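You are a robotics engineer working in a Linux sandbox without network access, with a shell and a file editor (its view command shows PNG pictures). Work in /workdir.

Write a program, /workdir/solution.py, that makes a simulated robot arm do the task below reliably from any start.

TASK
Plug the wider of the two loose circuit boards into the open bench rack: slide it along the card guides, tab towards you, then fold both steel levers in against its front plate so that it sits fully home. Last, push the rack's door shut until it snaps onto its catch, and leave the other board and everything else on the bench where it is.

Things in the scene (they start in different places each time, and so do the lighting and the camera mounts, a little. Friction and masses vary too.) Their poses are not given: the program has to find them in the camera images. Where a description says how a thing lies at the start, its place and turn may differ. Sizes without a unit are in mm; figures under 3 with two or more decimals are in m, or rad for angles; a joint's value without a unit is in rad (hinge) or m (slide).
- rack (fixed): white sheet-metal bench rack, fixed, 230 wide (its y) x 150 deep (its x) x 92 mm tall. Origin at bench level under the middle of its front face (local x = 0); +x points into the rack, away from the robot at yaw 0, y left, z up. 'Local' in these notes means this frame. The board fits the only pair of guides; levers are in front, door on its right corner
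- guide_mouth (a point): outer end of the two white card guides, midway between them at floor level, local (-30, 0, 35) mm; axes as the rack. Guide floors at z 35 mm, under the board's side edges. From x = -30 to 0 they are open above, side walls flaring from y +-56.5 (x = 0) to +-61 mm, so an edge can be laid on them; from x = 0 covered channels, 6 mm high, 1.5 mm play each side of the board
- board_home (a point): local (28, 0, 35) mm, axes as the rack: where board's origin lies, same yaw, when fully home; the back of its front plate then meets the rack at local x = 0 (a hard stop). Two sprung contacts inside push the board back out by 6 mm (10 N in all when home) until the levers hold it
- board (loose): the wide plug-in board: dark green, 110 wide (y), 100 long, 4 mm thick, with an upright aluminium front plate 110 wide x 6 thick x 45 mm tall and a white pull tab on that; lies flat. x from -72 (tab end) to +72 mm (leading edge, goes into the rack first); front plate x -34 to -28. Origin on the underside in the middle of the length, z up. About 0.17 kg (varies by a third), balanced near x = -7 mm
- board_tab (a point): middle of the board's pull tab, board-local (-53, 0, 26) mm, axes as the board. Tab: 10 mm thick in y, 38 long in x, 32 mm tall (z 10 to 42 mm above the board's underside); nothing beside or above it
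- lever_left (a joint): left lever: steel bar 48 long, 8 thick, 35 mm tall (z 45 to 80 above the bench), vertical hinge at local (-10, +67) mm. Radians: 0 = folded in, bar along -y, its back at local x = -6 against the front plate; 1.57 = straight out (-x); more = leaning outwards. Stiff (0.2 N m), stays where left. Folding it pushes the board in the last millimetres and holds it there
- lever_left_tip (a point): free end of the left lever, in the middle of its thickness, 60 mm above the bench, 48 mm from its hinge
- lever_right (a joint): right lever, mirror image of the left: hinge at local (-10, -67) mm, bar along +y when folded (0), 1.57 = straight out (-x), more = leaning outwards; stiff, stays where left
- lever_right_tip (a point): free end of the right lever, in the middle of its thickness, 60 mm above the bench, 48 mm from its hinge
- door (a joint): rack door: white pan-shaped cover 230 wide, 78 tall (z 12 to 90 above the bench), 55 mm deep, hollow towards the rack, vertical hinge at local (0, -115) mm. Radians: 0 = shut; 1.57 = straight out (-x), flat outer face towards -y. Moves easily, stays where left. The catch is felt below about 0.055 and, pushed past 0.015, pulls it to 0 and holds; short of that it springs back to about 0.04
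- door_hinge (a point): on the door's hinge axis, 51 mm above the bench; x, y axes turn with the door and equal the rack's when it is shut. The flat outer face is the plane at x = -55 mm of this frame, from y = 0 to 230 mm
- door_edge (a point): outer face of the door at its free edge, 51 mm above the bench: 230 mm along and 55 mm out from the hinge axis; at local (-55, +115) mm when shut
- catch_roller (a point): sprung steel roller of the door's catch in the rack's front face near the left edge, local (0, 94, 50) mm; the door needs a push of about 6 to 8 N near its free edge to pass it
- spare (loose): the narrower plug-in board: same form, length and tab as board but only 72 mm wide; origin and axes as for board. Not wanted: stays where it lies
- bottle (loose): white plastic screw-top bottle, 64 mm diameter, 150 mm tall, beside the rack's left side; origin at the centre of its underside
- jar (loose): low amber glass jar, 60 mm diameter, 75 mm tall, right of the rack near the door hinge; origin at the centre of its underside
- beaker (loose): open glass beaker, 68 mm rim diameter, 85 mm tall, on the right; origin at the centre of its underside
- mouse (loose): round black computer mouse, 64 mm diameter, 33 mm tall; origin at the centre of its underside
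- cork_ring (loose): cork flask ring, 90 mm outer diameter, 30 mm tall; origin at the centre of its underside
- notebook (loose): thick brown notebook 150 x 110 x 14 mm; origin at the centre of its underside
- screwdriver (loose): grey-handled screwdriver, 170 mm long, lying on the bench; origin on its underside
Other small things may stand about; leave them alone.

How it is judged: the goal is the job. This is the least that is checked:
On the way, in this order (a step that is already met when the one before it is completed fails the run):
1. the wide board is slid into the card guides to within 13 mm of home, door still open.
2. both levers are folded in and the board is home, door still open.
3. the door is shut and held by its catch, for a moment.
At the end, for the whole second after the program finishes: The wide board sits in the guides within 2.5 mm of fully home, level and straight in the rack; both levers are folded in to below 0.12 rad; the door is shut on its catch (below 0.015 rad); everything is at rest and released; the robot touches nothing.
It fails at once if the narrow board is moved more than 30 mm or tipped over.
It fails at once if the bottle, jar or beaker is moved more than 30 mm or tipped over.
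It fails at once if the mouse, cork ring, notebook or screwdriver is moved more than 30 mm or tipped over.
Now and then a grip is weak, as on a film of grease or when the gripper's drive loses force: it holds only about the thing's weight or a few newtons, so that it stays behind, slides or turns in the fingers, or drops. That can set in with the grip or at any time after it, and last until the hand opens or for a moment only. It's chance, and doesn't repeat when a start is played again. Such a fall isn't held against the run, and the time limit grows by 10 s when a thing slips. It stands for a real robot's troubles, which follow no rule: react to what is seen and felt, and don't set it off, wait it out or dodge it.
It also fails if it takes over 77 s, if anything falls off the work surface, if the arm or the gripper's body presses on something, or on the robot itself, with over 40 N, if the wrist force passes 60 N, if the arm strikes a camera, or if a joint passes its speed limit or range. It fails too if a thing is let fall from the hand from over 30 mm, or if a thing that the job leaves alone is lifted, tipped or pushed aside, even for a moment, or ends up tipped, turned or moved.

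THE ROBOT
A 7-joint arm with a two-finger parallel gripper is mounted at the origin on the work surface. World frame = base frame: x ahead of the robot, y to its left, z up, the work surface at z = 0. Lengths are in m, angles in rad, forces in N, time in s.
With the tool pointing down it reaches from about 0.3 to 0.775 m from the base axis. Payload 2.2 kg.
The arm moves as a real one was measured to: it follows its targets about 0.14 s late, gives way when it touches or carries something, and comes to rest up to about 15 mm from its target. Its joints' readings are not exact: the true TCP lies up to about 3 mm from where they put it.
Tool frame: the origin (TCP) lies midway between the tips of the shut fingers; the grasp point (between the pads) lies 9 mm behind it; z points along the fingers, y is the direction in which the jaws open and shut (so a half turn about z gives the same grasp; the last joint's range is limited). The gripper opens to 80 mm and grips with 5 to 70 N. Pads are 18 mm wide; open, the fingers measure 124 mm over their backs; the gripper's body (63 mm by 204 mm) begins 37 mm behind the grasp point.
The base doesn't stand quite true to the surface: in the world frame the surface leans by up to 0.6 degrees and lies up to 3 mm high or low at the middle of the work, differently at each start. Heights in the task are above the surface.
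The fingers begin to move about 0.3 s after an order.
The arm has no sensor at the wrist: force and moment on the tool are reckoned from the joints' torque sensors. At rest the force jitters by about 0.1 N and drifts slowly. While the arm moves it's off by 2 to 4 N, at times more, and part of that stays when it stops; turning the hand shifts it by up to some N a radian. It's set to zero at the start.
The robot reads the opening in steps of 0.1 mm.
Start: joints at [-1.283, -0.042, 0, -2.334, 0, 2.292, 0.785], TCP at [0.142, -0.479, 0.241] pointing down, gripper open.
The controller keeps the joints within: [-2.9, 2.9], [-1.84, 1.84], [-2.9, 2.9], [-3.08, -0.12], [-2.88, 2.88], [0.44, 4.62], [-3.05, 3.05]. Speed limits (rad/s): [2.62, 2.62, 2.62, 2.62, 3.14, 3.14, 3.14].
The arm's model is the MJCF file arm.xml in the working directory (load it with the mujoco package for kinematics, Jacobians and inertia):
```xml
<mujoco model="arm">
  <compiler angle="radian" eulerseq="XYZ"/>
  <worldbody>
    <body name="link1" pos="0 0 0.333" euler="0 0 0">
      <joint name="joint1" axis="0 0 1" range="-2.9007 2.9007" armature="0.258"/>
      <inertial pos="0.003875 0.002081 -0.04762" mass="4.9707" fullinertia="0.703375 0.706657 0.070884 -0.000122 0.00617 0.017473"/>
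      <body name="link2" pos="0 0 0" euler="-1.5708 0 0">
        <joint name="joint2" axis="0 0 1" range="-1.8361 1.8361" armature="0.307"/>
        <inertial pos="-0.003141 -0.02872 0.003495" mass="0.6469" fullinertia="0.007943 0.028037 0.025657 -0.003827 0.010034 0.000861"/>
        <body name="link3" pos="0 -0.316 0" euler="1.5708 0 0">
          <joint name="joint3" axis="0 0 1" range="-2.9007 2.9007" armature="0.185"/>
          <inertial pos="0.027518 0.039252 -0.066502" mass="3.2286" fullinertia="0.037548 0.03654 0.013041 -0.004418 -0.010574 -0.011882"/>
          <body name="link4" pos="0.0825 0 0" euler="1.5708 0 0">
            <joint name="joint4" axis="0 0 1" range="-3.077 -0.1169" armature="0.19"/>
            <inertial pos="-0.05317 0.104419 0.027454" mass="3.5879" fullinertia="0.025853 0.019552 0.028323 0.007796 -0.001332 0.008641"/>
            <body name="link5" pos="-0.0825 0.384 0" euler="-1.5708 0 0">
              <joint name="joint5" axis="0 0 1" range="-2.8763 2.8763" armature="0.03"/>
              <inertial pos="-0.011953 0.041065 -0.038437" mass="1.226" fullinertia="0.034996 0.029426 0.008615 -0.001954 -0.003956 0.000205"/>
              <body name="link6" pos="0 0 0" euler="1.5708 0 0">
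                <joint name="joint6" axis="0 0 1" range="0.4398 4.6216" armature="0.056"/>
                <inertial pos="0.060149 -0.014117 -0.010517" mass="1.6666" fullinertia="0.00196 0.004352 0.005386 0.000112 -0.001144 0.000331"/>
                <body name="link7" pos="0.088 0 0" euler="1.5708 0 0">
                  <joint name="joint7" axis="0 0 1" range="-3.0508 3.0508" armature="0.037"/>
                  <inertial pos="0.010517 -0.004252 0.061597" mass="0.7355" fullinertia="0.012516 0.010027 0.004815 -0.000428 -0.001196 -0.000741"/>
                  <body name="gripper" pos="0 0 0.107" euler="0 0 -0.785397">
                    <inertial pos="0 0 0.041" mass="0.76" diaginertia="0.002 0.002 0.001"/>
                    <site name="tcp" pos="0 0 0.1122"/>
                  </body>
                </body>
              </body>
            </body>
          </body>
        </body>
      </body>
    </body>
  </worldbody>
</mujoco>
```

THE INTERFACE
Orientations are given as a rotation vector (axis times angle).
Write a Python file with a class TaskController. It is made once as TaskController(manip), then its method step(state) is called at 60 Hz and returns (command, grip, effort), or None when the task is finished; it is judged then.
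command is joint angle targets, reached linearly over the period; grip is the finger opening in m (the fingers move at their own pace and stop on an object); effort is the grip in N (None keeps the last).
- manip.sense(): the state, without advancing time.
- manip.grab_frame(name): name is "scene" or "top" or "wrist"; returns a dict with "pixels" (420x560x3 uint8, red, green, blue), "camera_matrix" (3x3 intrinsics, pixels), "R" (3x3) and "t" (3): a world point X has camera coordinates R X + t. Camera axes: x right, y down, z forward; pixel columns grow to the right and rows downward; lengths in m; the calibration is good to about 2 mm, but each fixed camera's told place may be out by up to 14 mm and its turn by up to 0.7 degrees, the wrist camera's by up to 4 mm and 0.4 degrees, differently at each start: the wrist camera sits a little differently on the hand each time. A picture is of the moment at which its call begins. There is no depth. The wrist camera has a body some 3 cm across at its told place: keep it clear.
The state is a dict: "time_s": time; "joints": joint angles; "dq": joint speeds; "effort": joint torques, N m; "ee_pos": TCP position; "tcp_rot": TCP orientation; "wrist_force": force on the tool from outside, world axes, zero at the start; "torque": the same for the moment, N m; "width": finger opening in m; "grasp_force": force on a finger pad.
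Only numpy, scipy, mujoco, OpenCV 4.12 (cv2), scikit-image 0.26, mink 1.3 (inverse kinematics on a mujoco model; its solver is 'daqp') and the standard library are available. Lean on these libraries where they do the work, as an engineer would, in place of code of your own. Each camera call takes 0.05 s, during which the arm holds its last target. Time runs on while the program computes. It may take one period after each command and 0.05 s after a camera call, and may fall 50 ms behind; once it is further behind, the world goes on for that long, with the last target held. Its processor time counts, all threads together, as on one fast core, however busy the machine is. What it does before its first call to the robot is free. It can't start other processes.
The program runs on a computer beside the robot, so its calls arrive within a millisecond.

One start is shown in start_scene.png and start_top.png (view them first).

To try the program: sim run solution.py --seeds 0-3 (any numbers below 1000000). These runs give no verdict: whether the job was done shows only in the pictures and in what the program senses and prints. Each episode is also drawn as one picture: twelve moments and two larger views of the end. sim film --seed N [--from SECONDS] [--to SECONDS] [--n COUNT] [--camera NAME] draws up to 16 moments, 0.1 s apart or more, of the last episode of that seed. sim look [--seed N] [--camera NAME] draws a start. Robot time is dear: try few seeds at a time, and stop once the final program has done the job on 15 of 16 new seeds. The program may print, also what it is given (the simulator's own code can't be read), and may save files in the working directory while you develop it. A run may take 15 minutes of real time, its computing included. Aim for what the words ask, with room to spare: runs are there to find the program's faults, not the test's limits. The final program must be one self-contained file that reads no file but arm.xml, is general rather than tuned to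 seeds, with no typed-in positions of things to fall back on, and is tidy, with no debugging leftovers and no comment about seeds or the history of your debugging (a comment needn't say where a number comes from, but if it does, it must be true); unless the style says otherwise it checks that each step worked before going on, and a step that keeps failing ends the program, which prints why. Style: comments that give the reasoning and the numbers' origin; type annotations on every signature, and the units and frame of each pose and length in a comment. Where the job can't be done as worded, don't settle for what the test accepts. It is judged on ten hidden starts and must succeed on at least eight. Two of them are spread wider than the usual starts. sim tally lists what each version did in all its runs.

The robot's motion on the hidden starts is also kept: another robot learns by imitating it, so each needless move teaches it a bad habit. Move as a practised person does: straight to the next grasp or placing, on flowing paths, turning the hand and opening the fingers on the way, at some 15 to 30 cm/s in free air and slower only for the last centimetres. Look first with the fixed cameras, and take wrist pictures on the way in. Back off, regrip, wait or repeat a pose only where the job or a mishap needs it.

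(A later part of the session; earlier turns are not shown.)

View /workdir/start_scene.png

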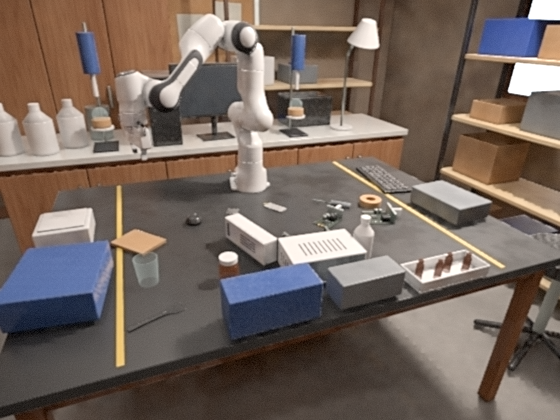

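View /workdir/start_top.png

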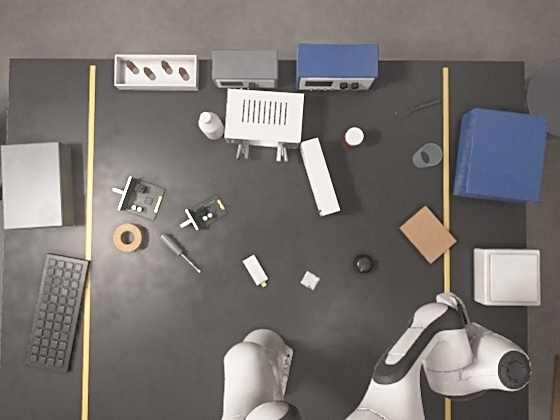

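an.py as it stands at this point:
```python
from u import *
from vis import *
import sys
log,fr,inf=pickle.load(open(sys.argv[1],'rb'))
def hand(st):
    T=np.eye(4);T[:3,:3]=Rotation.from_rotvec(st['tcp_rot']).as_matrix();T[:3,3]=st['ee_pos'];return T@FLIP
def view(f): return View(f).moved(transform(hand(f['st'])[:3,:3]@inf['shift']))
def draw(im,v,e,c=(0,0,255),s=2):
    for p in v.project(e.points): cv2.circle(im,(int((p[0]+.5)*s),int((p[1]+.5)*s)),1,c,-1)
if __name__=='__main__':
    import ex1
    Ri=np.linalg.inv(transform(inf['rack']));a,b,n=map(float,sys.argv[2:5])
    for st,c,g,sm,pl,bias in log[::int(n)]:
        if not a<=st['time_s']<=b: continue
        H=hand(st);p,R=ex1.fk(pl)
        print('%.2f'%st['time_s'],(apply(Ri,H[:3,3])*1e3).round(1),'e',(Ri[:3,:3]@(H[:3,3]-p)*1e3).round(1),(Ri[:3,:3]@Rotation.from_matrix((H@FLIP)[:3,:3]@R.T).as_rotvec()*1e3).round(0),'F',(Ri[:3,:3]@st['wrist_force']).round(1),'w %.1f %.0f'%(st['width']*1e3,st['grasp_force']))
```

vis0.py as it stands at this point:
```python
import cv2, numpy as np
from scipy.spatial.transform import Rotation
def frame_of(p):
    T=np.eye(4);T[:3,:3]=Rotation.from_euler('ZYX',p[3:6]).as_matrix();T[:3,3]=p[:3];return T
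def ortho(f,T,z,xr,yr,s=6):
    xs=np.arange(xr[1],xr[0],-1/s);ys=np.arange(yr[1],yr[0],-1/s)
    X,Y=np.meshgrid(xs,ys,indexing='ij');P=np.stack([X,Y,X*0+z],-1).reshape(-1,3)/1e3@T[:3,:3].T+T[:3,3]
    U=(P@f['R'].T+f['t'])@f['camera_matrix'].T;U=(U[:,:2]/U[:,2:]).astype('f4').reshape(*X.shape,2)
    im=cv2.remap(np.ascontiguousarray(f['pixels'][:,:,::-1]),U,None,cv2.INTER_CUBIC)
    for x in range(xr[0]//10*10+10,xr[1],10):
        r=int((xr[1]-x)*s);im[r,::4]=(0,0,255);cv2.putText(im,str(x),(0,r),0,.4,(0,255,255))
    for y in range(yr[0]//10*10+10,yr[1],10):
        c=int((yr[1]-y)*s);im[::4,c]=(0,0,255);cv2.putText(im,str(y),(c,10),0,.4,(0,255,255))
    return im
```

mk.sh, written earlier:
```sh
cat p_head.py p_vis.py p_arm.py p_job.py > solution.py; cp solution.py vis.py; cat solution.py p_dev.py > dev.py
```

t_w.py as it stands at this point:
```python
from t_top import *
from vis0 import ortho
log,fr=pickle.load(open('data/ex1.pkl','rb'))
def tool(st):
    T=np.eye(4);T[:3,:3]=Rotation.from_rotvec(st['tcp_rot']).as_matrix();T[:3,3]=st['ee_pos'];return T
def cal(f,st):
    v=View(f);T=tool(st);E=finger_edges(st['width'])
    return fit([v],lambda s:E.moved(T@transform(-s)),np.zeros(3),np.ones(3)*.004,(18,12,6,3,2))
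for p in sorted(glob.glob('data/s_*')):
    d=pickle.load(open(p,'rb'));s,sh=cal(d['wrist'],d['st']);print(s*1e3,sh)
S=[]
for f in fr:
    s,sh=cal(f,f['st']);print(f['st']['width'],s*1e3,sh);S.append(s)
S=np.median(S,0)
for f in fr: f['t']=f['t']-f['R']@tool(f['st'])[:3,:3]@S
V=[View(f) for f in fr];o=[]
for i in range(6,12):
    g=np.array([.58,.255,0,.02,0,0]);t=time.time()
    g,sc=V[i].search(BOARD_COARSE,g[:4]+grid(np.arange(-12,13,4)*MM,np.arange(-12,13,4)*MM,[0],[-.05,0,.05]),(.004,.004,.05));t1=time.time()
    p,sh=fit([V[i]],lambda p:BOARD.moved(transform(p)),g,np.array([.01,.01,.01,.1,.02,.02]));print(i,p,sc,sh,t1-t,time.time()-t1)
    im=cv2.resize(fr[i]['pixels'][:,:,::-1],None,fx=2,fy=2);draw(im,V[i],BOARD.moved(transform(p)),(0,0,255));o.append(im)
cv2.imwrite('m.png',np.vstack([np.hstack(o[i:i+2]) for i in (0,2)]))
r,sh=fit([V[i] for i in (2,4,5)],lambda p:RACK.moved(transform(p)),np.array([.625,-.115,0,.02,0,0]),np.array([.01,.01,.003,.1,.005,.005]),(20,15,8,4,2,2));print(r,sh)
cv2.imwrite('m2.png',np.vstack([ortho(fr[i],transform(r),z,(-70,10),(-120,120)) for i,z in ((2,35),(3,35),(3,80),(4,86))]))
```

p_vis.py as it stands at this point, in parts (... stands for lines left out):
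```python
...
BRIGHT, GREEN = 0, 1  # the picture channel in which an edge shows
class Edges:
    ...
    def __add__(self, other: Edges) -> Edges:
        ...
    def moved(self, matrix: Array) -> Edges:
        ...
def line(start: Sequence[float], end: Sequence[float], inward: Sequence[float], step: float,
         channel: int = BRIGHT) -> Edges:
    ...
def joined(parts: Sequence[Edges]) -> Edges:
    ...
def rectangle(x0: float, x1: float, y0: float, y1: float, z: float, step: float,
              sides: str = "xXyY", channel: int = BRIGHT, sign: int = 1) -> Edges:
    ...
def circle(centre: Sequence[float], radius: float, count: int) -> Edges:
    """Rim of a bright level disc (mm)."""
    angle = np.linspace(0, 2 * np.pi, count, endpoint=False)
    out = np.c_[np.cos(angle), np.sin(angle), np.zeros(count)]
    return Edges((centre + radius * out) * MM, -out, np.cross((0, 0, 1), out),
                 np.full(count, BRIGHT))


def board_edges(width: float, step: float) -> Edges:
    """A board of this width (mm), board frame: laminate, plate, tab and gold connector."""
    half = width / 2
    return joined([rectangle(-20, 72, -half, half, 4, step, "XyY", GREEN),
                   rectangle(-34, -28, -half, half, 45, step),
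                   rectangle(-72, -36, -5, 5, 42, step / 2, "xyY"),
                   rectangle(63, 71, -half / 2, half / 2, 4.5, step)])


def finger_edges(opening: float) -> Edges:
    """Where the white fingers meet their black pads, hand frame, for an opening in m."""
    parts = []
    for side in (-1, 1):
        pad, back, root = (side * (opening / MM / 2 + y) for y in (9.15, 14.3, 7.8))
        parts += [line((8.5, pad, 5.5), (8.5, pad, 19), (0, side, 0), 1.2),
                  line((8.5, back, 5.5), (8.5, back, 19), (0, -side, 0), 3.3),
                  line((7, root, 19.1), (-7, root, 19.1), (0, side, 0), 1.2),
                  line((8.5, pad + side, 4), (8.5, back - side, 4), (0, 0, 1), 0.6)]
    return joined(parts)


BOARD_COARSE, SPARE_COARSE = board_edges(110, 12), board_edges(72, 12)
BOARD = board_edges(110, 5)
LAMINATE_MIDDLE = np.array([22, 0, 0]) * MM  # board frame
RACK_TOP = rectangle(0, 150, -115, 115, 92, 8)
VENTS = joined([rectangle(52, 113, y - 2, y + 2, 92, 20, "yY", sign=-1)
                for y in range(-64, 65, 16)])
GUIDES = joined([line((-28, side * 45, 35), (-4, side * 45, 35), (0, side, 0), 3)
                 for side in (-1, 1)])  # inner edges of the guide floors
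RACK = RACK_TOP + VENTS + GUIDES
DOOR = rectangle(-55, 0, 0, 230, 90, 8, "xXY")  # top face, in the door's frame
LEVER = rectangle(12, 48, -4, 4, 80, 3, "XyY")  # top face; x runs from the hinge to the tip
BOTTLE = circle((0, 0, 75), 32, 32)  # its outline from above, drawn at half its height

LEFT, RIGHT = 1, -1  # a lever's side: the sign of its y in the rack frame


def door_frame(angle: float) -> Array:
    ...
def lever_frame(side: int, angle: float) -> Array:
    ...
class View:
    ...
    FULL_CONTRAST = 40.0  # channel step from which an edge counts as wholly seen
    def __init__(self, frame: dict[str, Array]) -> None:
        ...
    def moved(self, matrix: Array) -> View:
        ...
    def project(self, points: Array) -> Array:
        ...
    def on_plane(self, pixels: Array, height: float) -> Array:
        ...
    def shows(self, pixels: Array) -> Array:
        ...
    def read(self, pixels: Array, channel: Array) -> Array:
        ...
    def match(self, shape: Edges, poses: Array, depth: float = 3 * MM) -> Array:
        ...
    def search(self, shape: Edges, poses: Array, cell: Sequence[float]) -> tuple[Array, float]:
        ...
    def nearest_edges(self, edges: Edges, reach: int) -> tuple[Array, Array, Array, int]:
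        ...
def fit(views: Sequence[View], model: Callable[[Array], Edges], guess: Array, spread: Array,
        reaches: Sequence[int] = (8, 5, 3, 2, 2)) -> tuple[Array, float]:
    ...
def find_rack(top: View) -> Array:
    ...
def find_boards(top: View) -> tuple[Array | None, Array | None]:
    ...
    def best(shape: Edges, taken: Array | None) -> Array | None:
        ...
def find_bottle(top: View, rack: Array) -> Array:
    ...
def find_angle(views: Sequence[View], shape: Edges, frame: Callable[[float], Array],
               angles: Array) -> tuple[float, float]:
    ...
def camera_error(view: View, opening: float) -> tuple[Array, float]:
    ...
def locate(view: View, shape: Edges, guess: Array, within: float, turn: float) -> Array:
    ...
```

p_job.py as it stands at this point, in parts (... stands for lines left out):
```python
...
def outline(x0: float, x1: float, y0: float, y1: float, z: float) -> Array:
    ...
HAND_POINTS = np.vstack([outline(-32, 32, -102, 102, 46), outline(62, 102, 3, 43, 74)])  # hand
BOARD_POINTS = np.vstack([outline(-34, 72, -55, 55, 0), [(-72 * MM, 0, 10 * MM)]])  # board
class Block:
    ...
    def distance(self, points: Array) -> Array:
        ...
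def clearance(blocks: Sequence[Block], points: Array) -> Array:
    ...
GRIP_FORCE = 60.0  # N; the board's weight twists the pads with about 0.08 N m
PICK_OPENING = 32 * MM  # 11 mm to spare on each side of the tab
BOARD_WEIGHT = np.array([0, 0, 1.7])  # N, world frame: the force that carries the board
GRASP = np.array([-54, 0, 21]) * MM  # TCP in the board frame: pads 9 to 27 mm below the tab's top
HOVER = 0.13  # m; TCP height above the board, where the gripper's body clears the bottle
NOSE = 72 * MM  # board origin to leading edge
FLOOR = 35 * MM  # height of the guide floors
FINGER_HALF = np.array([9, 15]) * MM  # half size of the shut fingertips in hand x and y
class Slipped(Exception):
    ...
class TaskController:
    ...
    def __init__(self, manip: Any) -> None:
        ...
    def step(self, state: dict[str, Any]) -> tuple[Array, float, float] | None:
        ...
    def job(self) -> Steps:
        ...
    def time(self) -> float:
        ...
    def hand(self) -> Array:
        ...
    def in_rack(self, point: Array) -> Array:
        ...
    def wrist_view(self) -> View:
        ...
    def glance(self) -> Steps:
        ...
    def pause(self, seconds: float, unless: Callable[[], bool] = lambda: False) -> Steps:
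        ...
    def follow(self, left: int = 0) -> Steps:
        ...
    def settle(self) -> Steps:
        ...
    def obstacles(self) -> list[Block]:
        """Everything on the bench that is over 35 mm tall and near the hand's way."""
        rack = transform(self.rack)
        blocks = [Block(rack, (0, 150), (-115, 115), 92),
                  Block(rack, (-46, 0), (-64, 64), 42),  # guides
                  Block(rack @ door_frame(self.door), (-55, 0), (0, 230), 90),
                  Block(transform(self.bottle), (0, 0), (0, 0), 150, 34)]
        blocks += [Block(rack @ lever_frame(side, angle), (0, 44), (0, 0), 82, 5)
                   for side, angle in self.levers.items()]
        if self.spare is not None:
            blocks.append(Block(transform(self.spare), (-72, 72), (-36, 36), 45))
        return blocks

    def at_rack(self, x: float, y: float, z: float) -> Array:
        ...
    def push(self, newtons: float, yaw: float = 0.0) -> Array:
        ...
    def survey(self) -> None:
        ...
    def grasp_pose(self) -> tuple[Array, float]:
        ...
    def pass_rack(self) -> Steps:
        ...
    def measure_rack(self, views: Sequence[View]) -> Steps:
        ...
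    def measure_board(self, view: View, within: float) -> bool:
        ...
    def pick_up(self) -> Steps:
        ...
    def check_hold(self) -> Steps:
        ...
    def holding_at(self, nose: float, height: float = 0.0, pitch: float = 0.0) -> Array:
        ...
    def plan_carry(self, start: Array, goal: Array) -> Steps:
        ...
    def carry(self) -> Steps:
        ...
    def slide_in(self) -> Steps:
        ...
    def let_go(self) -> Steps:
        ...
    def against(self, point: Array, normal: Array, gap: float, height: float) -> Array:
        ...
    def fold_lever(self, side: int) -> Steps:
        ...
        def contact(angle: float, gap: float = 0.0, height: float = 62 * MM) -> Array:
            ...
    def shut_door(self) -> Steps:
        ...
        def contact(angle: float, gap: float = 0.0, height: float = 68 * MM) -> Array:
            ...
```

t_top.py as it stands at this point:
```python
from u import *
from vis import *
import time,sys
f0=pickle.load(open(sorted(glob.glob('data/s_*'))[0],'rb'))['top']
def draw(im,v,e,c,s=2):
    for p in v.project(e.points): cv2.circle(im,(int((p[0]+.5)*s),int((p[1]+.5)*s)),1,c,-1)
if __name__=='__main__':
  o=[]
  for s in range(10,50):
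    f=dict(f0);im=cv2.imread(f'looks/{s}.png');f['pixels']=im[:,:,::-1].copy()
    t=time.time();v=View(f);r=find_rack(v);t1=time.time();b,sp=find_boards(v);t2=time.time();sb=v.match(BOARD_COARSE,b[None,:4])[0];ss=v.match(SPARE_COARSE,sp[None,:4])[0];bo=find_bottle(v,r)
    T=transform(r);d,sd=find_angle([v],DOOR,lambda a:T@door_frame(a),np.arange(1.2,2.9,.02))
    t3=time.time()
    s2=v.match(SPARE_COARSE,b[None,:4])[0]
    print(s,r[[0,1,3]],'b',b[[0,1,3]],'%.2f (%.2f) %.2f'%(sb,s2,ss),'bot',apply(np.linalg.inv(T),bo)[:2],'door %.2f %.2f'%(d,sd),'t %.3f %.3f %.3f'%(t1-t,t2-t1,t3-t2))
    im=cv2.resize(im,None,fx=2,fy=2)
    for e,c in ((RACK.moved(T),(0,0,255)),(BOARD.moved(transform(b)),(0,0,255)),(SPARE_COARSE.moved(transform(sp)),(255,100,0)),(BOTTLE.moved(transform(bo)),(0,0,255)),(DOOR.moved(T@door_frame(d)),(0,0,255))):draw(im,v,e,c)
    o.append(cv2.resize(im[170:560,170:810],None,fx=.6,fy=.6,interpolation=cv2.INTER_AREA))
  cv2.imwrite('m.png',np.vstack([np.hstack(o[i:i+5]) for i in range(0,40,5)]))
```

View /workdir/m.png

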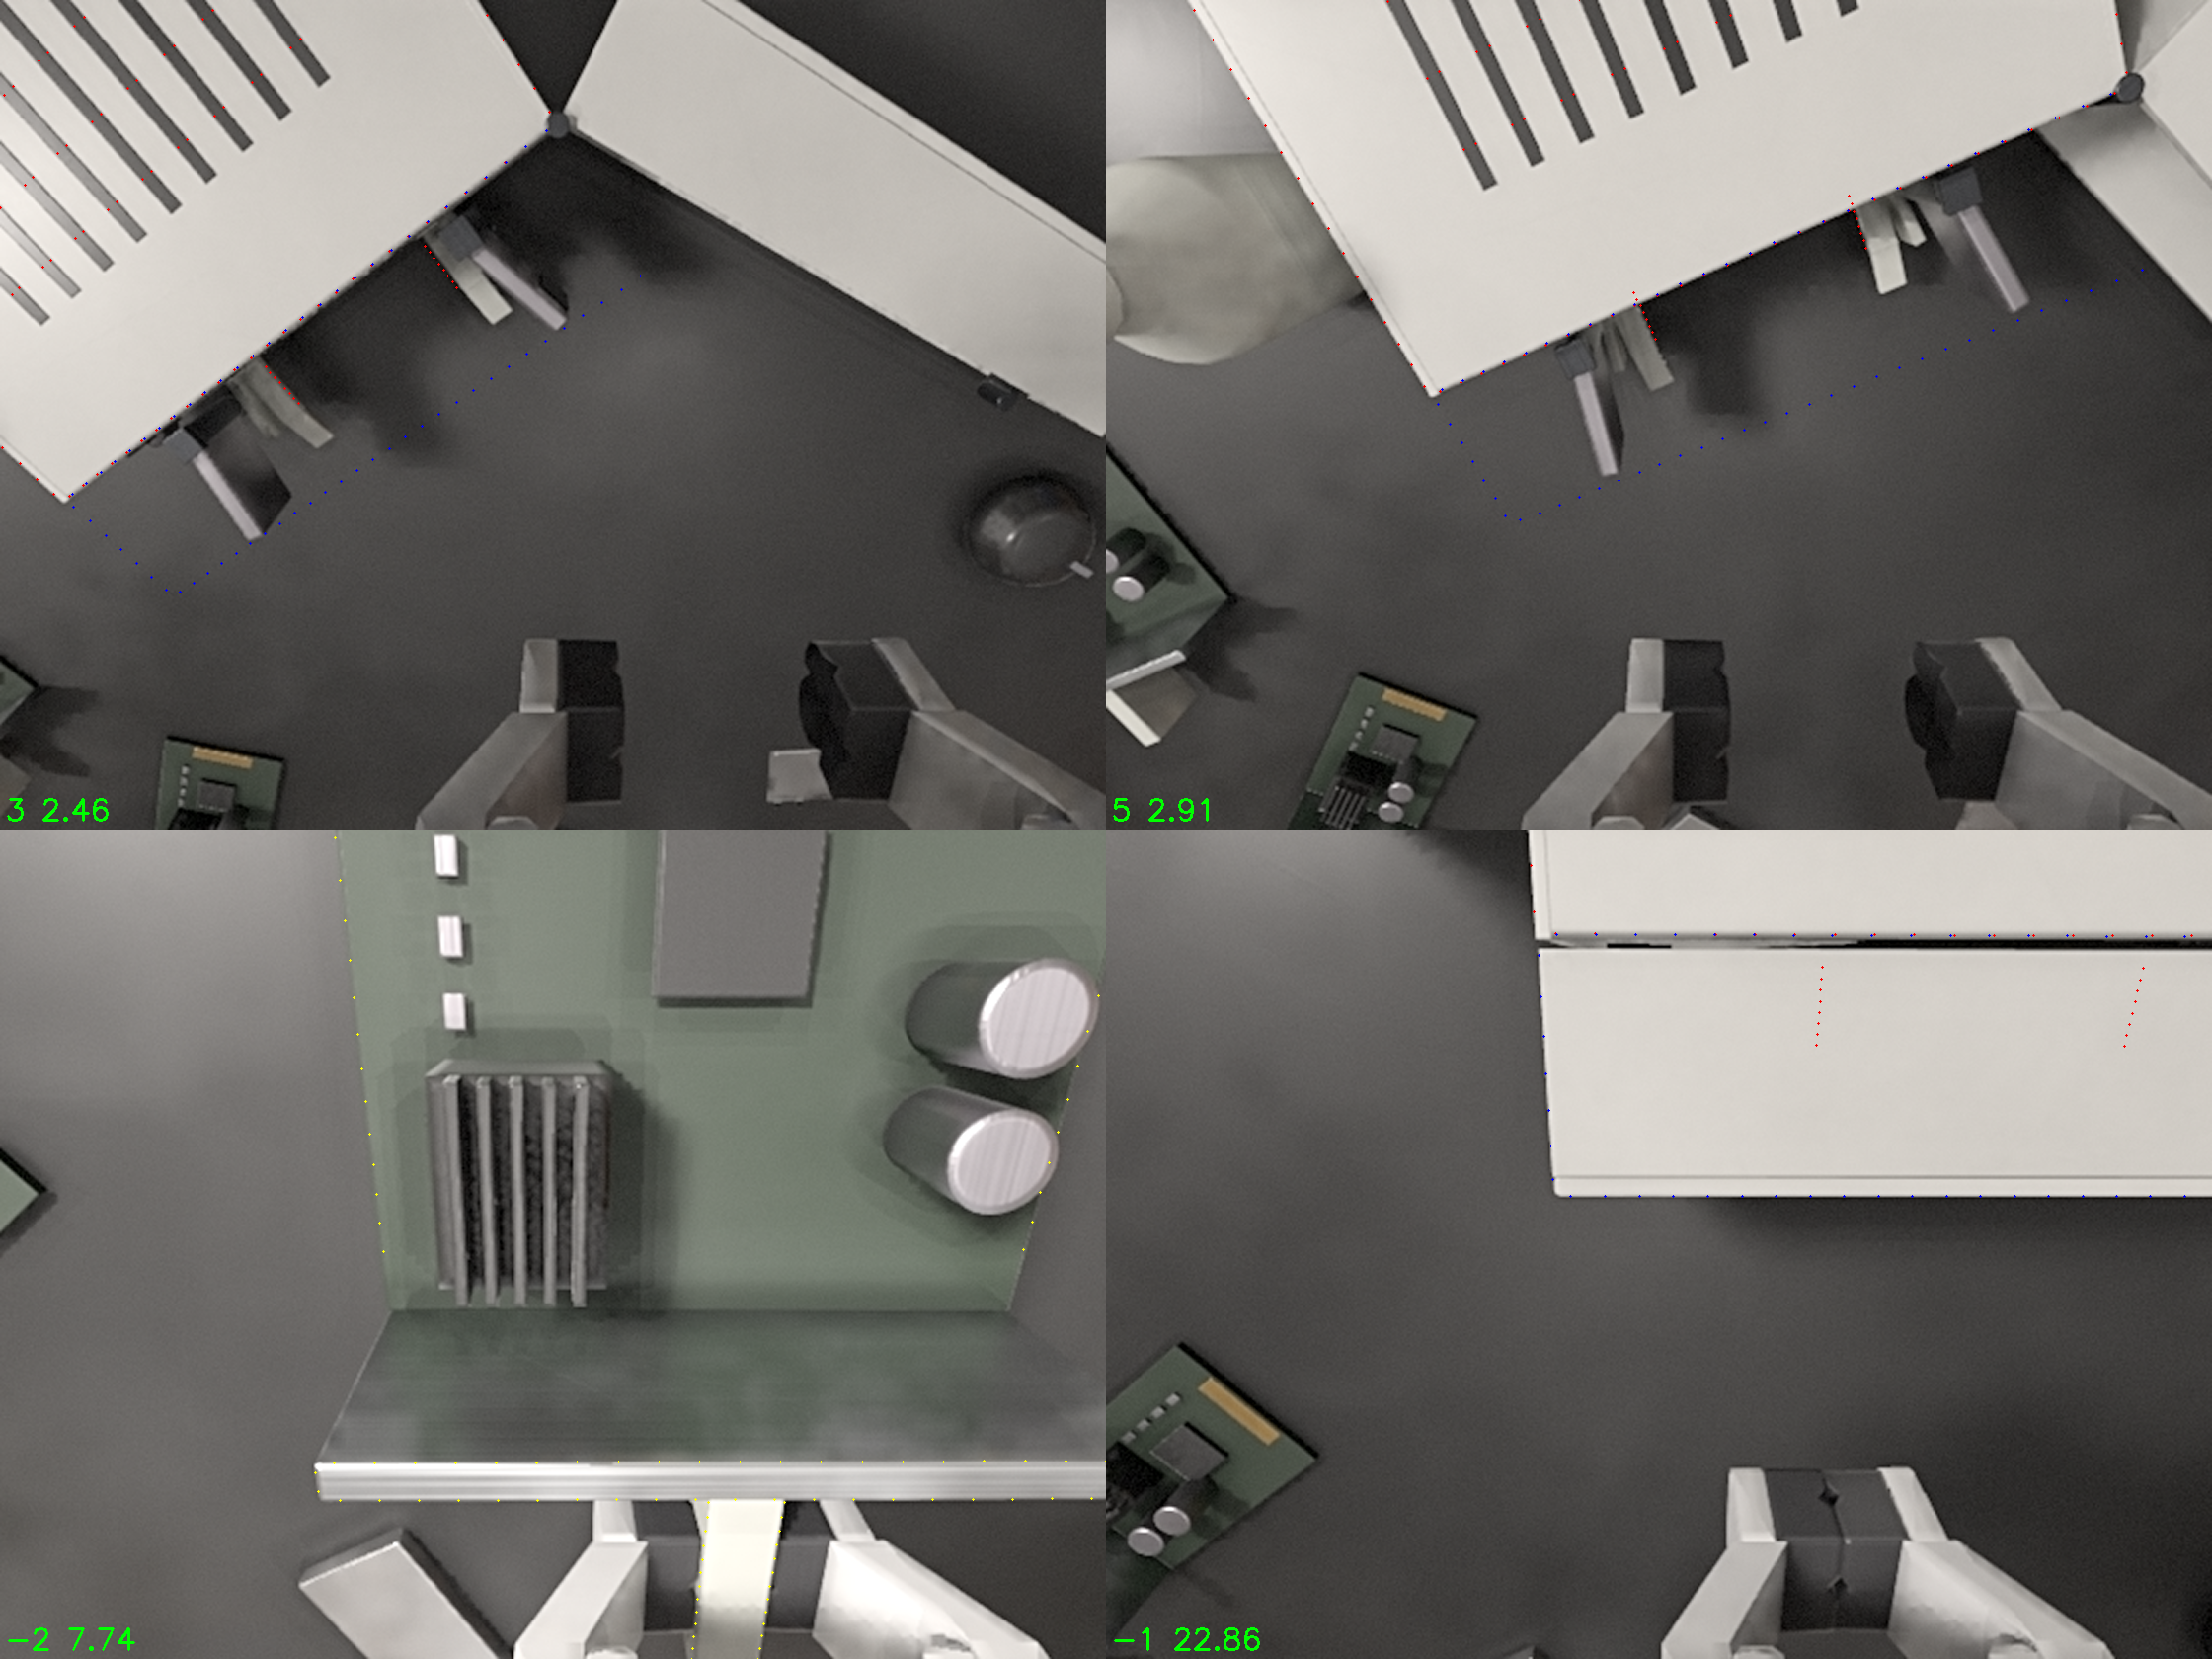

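```bash
cd /workdir; cat > t_b.py <<'E'
from an import *
from scipy.optimize import least_squares
F=[f for f in fr if 3.5<f['st']['time_s']<5.6]
l1,f1=pickle.load(open('data/ex1.pkl','rb'));F+=f1[6:12]
V=[view(f) for f in F];H=[hand(f['st']) for f in F]
def rect(x0,x1,y0,y1,z,n,sides,ch=0):
    c={"x": ((x0, y0, z), (x0, y1, z), (1, 0, 0)),"X": ((x1, y0, z), (x1, y1, z), (-1, 0, 0)),"y": ((x0, y0, z), (x1, y0, z), (0, 1, 0)),"Y": ((x0, y1, z), (x1, y1, z), (0, -1, 0))}
    return joined([line(*c[s],np.linalg.norm(np.subtract(c[s][0],c[s][1]))/n,ch) for s in sides])
names='pcbw platez platew platex0 platex1 gx0 gx1 gw c1x c2x cy cz cr ry rx rz rw rl'.split()
g0=np.array([55,45,55,-34,-28,63,71,27.5,22,4,-33,25,7,40,22,5.5,1.5,2.5])
def parts(g):
    return [rect(-20,72,-g[0],g[0],4,18,'XyY',1),rect(g[3],g[4],-g[2],g[2],g[1],16,'xX')+rect(g[3],g[4],-g[2],g[2],g[1],4,'yY'),rect(-72,-36,-5,5,42,8,'xyY'),rect(g[5],g[6],-g[7],g[7],4.5,6,'xXyY'),circle((g[8],g[10],g[11]),g[12],16)+circle((g[9],g[10],g[11]),g[12],16),
      joined([rect(g[14]+10*k-g[17],g[14]+10*k+g[17],g[13]-g[16],g[13]+g[16],g[15],2,'xXyY') for k in range(4)])]
x=np.r_[.577,.2576,0,.045,0,0,np.zeros(6),0,0,0,g0]
def vw(i,x): return V[i].moved(H[i]@transform((.08,.023,.094))@transform(x[6:12])@transform((-.08,-.023,-.094))@np.linalg.inv(H[i]))
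def res(x,obs):
    E=joined(parts(x[15:])).moved(transform(x[:6]));o=[]
    for i,(fo,n,w,_) in enumerate(obs):
        c=np.array([283,213]);d=(fo-c)/346;fo=c+346*d*(1+x[12]*(d**2).sum(1,keepdims=True))
        o.append((((fo-vw(i,x).project(E.points))*n).sum(1)+np.where(E.channel,x[14],x[13]))*w)
    return np.r_[np.concatenate(o),(x[15:]-g0)*.3,x[6:9]*300,x[9:12]*100]
for reach in (8,6,4,3,2,2):
    E=joined(parts(x[15:])).moved(transform(x[:6]));obs=[vw(i,x).nearest_edges(E,reach) for i in range(len(V))]
    r=least_squares(res,x,args=(obs,),loss='cauchy',f_scale=.25*reach,x_scale='jac',max_nfev=15);x=r.x
print(r.fun.std(),'pose',x[:6],'cam',x[6:12],'k1,bias',x[12:15],dict(zip(names,x[15:].round(2))))
n=np.cumsum([0]+[len(p.points) for p in parts(g0)]);R=r.fun[:n[-1]*len(V)].reshape(len(V),-1)
for i in range(len(V)): print(i,[('%.2f/%.2f'%(R[i,a:b][R[i,a:b]!=0].mean(),R[i,a:b][R[i,a:b]!=0].std())) for a,b in zip(n,n[1:]) if (R[i,a:b]!=0).any()])
E
python t_b.py data/r_0.632_-0.112.pkl
```

```text
0.27865516457571543 pose [ 0.5776  0.2572  0.0002  0.0432 -0.0105  0.0013] cam [ 0.0008 -0.0005  0.0007 -0.0013  0.0008 -0.0003] k1,bias [-0.0007  0.0806 -0.0848] {'pcbw': np.float64(55.37), 'platez': np.float64(45.04), 'platew': np.float64(54.71), 'platex0': np.float64(-33.78), 'platex1': np.float64(-28.37), 'gx0': np.float64(63.12), 'gx1': np.float64(70.94), 'gw': np.float64(27.42), 'c1x': np.float64(21.95), 'c2x': np.float64(4.08), 'cy': np.float64(-34.06), 'cz': np.float64(24.0), 'cr': np.float64(6.82), 'ry': np.float64(40.09), 'rx': np.float64(21.99), 'rz': np.float64(6.04), 'rw': np.float64(1.43), 'rl': np.float64(2.42)}
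0 ['-0.03/0.27', '-0.31/0.19', '0.02/0.16', '-0.04/0.10', '-0.02/0.13', '-0.09/0.14']
1 ['0.02/0.33', '-0.32/0.21', '0.02/0.16', '-0.06/0.11', '0.03/0.20', '-0.08/0.17']
2 ['-0.01/0.11', '-0.16/0.28', '0.03/0.15', '0.01/0.06', '0.11/0.18', '-0.04/0.13']
3 ['-0.00/0.12', '-0.07/0.25', '-0.06/0.14', '0.05/0.07', '0.07/0.21', '0.00/0.11']
4 ['-0.15/0.14', '0.05/0.38', '0.06/0.41', '0.05/0.24', '0.01/0.37']
5 ['0.12/0.10', '0.17/0.27', '-0.07/0.47', '-0.14/0.44', '0.00/0.12']
6 ['0.03/0.11', '0.07/0.31', '-0.07/0.64', '-0.01/0.77', '0.03/0.15']
7 ['-0.11/0.16', '-0.44/0.52', '0.25/0.66', '-0.04/0.66', '0.19/0.37']
8 ['0.30/0.72', '-0.11/0.23', '0.05/0.12', '0.16/0.35', '0.02/0.25', '-0.04/0.11']
9 ['0.07/0.09', '0.08/0.30', '-0.04/0.34', '-0.02/0.24', '0.00/0.13']
10 ['0.05/0.10', '0.10/0.24', '-0.01/0.24', '-0.31/0.54', '0.03/0.14']
11 ['0.08/0.20', '0.22/0.23', '0.16/0.12', '0.21/0.18', '0.01/0.62', '0.16/0.46']
12 ['-0.08/0.21', '0.05/0.21', '0.02/0.19', '-0.11/0.14', '-0.05/0.12', '-0.08/0.24']
13 ['-0.09/0.21', '0.04/0.18', '0.12/0.19', '-0.14/0.63', '0.04/0.33', '-0.04/0.50']
```

```bash
cd /workdir; python - <<'E'
s=open('p_vis.py').read()
a=s.index('def board_edges');b=s.index('def finger_edges')
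s=s[:a]+'''def board_edges(width: float, step: float) -> Edges:
    """A board of this width (mm), board frame: laminate, plate, tab and gold connector. The
    laminate looks 0.35 mm bigger than it is, the plate's rounded top 0.3 mm smaller."""
    half = width / 2
    return joined([rectangle(-20, 72, -half - 0.35, half + 0.35, 4, step, "XyY", GREEN),
                   rectangle(-33.7, -28.3, 0.3 - half, half - 0.3, 45, step),
                   rectangle(-72, -36, -5, 5, 42, step / 2, "xyY"),
                   rectangle(63, 71, -half / 2, half / 2, 4.5, step)])


'''+s[b:]
s=s.replace('BOARD = board_edges(110, 5)\n','''# Capacitors and resistors are most of what the wrist camera sees of a board in the hand.
BOARD = joined([board_edges(110, 5), *(circle((x, -34, 24), 6.8, 12) for x in (4, 22)),
                *(rectangle(x - 2.4, x + 2.4, 38.6, 41.5, 6, 3) for x in (22, 32, 42, 52))])
''')
s=s.replace('''VENTS = joined([rectangle(52, 113, y - 2, y + 2, 92, 20, "yY", sign=-1)''','''VENTS = joined([rectangle(46, 113, y - 2, y + 2, 92, 20, "yY", sign=-1)''')
s=s.replace('rectangle(-55, 0, 0, 230, 90, 8, "xXY")','rectangle(-55, -2, 0, 230, 90, 8, "xXY")').replace('rectangle(12, 48, -4, 4, 80, 3, "XyY")','rectangle(12, 47.5, -3, 3, 80, 3, "XyY")')
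open('p_vis.py','w').write(s)
s=open('p_job.py').read()
s=s.replace("Block(transform(self.bottle), (0, 0), (0, 0), 150, 34)]","Block(transform(self.bottle), (0, 0), (0, 0), 122, 32),\n                  Block(transform(self.bottle), (0, 0), (0, 0), 150, 17)]")
open('p_job.py','w').write(s)
E
sh mk.sh; cat > t_c.py <<'E'
from an import *
from vis0 import ortho
F=[f for f in fr if 3.5<f['st']['time_s']<8]
p=np.r_[.577,.2576,0,.045,0,0]
for f in F:
    v=view(f)
    if f['st']['grasp_force']>3: v=v.moved(np.linalg.inv(hand(f['st'])));p=pose_of(inf['held'],0)
    print(*fit([v],lambda p:BOARD.moved(transform(p)),p,np.array([.01,.01,.005,.05,.02,.01])))
T=transform(inf['rack']);V=[view(f) for f in fr[3:6]]
for s in (1,-1):print(find_angle(V,LEVER,lambda a:T@lever_frame(s,a),np.arange(1.3,2.4,.03)))
print(find_angle([view(fr[-1])],DOOR,lambda a:T@door_frame(a),np.arange(-.03,.3,.01)))
f=dict(fr[4]);v=V[1];f['t']=-v.rotation@v.centre
f2=dict(fr[5]);v=V[2];f2['t']=-v.rotation@v.centre
cv2.imwrite('m.png',np.vstack([ortho(f,T,92,(-10,130),(-130,130)),ortho(f2,T,35,(-55,0),(-130,130))]))
E
python t_c.py data/r_0.632_-0.112.pkl
cat > t_p.py <<'E'
from t_top import *
import os
if not os.path.exists('data/lay.pkl'):
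    L={}
    for s in range(10,50):
        f=dict(f0);f['pixels']=cv2.imread(f'looks/{s}.png')[:,:,::-1].copy();v=View(f);r=find_rack(v);b,sp=find_boards(v);T=transform(r)
        L[s]=(r,b,sp,find_bottle(v,r),find_angle([v],DOOR,lambda a:T@door_frame(a),np.arange(1.2,2.9,.02))[0])
    pickle.dump(L,open('data/lay.pkl','wb'))
for s,l in pickle.load(open('data/lay.pkl','rb')).items():
    c=TaskController(None);c.rack,c.board,c.spare,c.bottle,c.door=l;c.levers={1:1.85,-1:1.85};c.held=transform(-GRASP)
    g,e=c.grasp_pose();print(s,'clear %.3f elbow %.2f yaw %.2f'%(clearance(c.obstacles(),apply(transform(g),HAND_POINTS)),e,g[3]),end=' ')
    t=time.time();n=len(list(c.plan_carry(g,c.holding_at(-.085,.014))))
E
python t_p.py
```

View /workdir/m.png

```text
[ 0.5768  0.2576 -0.      0.0455 -0.0061  0.0045] 0.8272727272727273
[ 0.5768  0.2576 -0.0002  0.0453 -0.005   0.005 ] 0.8681818181818182
[ 0.5768  0.2577 -0.0002  0.0452 -0.0048  0.0024] 0.8863636363636364
[ 0.5769  0.2577 -0.0003  0.0444 -0.0076  0.0029] 0.9136363636363637
[ 0.5769  0.2575 -0.0006  0.043  -0.01    0.0036] 0.9285714285714286
[ 0.5768  0.2577 -0.0005  0.0434 -0.0098  0.0038] 0.9156626506024096
[ 0.5768  0.2577 -0.0004  0.0442 -0.0098  0.0031] 0.9125
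[ 0.0545  0.0002 -0.0209 -0.0003 -0.0106  0.0017] 0.674074074074074
[ 0.0544  0.0002 -0.021  -0.0007 -0.0087  0.0012] 0.725925925925926
[ 0.0543  0.0002 -0.0211 -0.0003 -0.0088  0.0019] 0.7185185185185186
[ 0.0543  0.0003 -0.0211 -0.0007 -0.0072  0.0021] 0.7111111111111111
[ 0.0542  0.0004 -0.0212 -0.0019 -0.0047  0.0055] 0.6496350364963503
[ 0.0542  0.0003 -0.0213 -0.0033 -0.0046  0.0069] 0.656934306569343
[ 0.0542  0.0004 -0.0212 -0.0036 -0.0023  0.0063] 0.6397058823529411
[ 0.0542  0.0003 -0.0211 -0.0014 -0.0056  0.0021] 0.725925925925926
[ 0.0542  0.0004 -0.0211 -0.0034 -0.0033  0.005 ] 0.6617647058823529
[ 0.0543  0.0003 -0.0211 -0.0014 -0.006   0.0026] 0.7037037037037037
[ 0.0543  0.0003 -0.0211 -0.0012 -0.0076  0.0028] 0.7037037037037037
[ 0.0543  0.0003 -0.0211 -0.0004 -0.0084  0.0012] 0.7481481481481481
(1.7542977620301263, 0.7692307692307693)
(1.8048944687040533, 0.8076923076923077)
(0.0023535545629359863, 0.813953488372093)
10 clear 0.022 elbow 0.00 yaw 1.44 carry (0.065, array([ 0. , -0.1,  0.5]), np.float64(0.018204074641508926), np.float64(2.932142800532759))
11 clear 0.029 elbow 0.00 yaw 0.00 carry (0.065, array([0., 0., 0.]), np.float64(0.027355082353284738), np.float64(2.5793777064006527))
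12 clear 0.153 elbow 0.00 yaw -0.95 carry (0.065, array([ 0. , -0.1,  0. ]), np.float64(0.01800008296966553), np.float64(4.181803060228331))
13 clear 0.056 elbow 0.00 yaw -0.24 carry (0.065, array([0., 0., 0.]), np.float64(0.01854207545518874), np.float64(3.9402057816543103))
14 clear 0.030 elbow 0.00 yaw 2.99 carry (0.065, array([-0.2,  0. ,  0.5]), np.float64(0.024950150377415006), np.float64(3.8901537043288417))
15 clear 0.034 elbow -0.37 yaw -1.89 carry (0.065, array([-0.1,  0. ,  0.5]), np.float64(0.01865867573322185), np.float64(3.2562449232918707))
16 clear 0.025 elbow 0.00 yaw -0.43 carry (0.065, array([ 0. , -0.1,  0. ]), np.float64(0.018542045652866365), np.float64(3.234295937519983))
17 clear 0.027 elbow 0.00 yaw -0.48 carry (0.065, array([0., 0., 0.]), np.float64(0.03563995811474229), np.float64(3.608456258699529))
18 clear 0.030 elbow 0.00 yaw -1.37 carry (0.065, array([0. , 0.1, 0. ]), np.float64(0.035639955303806634), np.float64(3.069984959093278))
19 clear 0.031 elbow 0.00 yaw -0.63 carry (0.065, array([0., 0., 0.]), np.float64(0.03563994817407878), np.float64(2.624105124357018))
20 clear 0.118 elbow 0.00 yaw 3.67 carry (0.065, array([0. , 0. , 0.5]), np.float64(0.024734345553276478), np.float64(3.8406328668981025))
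21 clear 0.078 elbow 0.00 yaw 1.12 carry (0.065, array([0. , 0. , 0.5]), np.float64(0.035639978421055575), np.float64(2.0648577257625504))
22 clear 0.022 elbow 0.00 yaw 2.69 carry (0.065, array([-0.1,  0. ,  0.5]), np.float64(0.029247077950494978), np.float64(3.303995294561905))
23 clear 0.075 elbow -0.30 yaw -1.70 carry (0.065, array([-0.1, -0.1,  0.5]), np.float64(0.017866273353193983), np.float64(3.827976712318768))
24 clear 0.035 elbow 0.00 yaw 0.10 carry (0.065, array([0. , 0.1, 0. ]), np.float64(0.018831714034011553), np.float64(2.541232997338349))
25 clear 0.022 elbow 0.00 yaw 2.23 carry (0.065, array([-0.1,  0. ,  0. ]), np.float64(0.017732936586990534), np.float64(4.062559670428057))
26 clear 0.048 elbow 0.00 yaw -0.74 carry (0.065, array([0. , 0. , 0.5]), np.float64(0.020823934572385374), np.float64(2.6025189369254855))
27 clear 0.072 elbow 0.00 yaw 2.40 carry (0.065, array([0. , 0.1, 0. ]), np.float64(0.019490232412663164), np.float64(3.018765772709949))
28 clear 0.022 elbow 0.00 yaw 0.04 carry (0.065, array([0., 0., 0.]), np.float64(0.01854204565286638), np.float64(3.2426075148217475))
29 clear 0.080 elbow 0.00 yaw -0.92 carry (0.065, array([ 0. , -0.1,  0. ]), np.float64(0.018000068068504335), np.float64(3.684623136986025))
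30 clear 0.036 elbow -0.18 yaw -1.75 carry (0.065, array([-0.1,  0. ,  0.5]), np.float64(0.024728366538080346), np.float64(3.6672529355954033))
31 clear 0.022 elbow 0.00 yaw -0.39 carry (0.065, array([-0.1, -0.1,  0. ]), np.float64(0.018744960763738383), np.float64(3.8790578944147476))
32 clear 0.076 elbow 0.00 yaw -0.17 carry (0.065, array([0. , 0.1, 0. ]), np.float64(0.03563998418152377), np.float64(3.448143543212025))
33 clear 0.053 elbow 0.00 yaw 3.39 carry (0.085, array([0.1, 0.2, 0. ]), np.float64(0.01925004124374056), np.float64(4.313370543978637))
34 clear 0.022 elbow 0.00 yaw -1.00 carry (0.065, array([0. , 0.1, 0. ]), np.float64(0.03563996598985848), np.float64(3.6864917657489364))
35 clear 0.053 elbow 0.00 yaw 1.68 carry (0.065, array([-0.1,  0. ,  0.5]), np.float64(0.035639935782722204), np.float64(2.5835398803918754))
36 clear 0.043 elbow 0.00 yaw 2.12 carry (0.065, array([-0.2, -0.1,  0.5]), np.float64(0.019568087458610536), np.float64(4.4740265664490355))
37 clear 0.050 elbow 0.00 yaw 0.08 carry (0.085, array([-0.1,  0. ,  0. ]), np.float64(0.02460194006801081), np.float64(3.5544351592095955))
38 clear 0.061 elbow 0.00 yaw 3.77 carry (0.065, array([0. , 0.1, 0. ]), np.float64(0.022594136083223304), np.float64(3.8327413152958116))
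39 clear 0.029 elbow 0.00 yaw 0.20 carry (0.115, array([0., 0., 0.]), np.float64(0.022995326202141703), np.float64(2.8342372940138594))
40 clear 0.013 elbow 0.00 yaw 2.82 carry (0.065, array([-0.1, -0.1,  0.5]), np.float64(0.02916271508207143), np.float64(3.256936951467397))
41 clear 0.042 elbow 0.00 yaw 1.60 carry (0.065, array([-0.1,  0. ,  0.5]), np.float64(0.03563996661993658), np.float64(2.3560343533493606))
42 clear 0.023 elbow 0.00 yaw 1.40 carry (0.065, array([0. , 0.1, 0. ]), np.float64(0.019452512181820706), np.float64(2.5677100495597394))
43 clear 0.153 elbow 0.00 yaw -1.02 carry (0.065, array([0. , 0.1, 0. ]), np.float64(0.018542038202285782), np.float64(5.014211283314745))
44 clear 0.061 elbow 0.00 yaw 0.39 carry (0.065, array([-0.2,  0. ,  0. ]), np.float64(0.018976079225540163), np.float64(4.177876110722399))
45 clear 0.053 elbow 0.00 yaw -1.29 carry (0.065, array([0. , 0.1, 0.5]), np.float64(0.021248652967494366), np.float64(3.280208639648471))
46 clear 0.012 elbow 0.00 yaw 0.72 carry (0.085, array([-0.1,  0. ,  0. ]), np.float64(0.021781210750595893), np.float64(3.1733786349605104))
47 clear 0.059 elbow 0.00 yaw 0.28 carry (0.065, array([-0.1, -0.1,  0.5]), np.float64(0.018000060617923738), np.float64(3.5446405026057874))
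48 clear 0.101 elbow 0.00 yaw 0.20 carry (0.065, array([0. , 0.1, 0. ]), np.float64(0.021148539236394998), np.float64(3.7169573722361204))
49 clear 0.055 elbow 0.00 yaw 1.84 carry (0.065, array([-0.1, -0.1,  0.5]), np.float64(0.01800008296966553), np.float64(3.6969883927250016))
```

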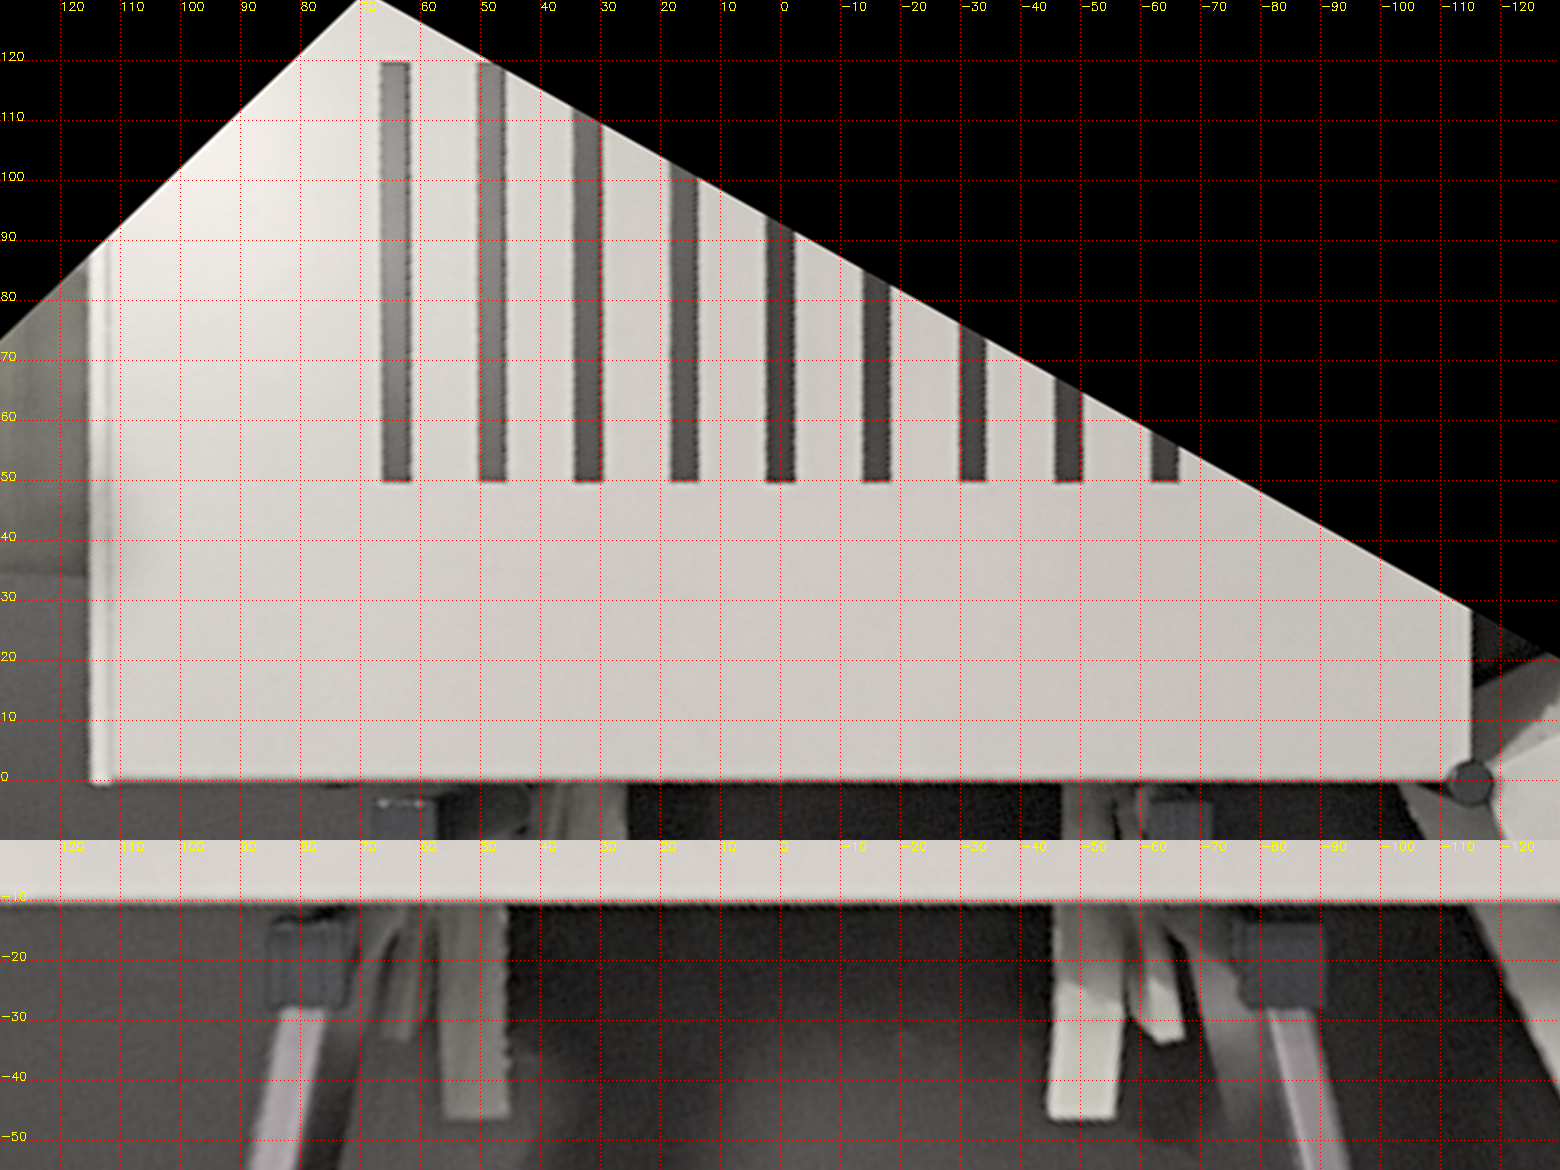

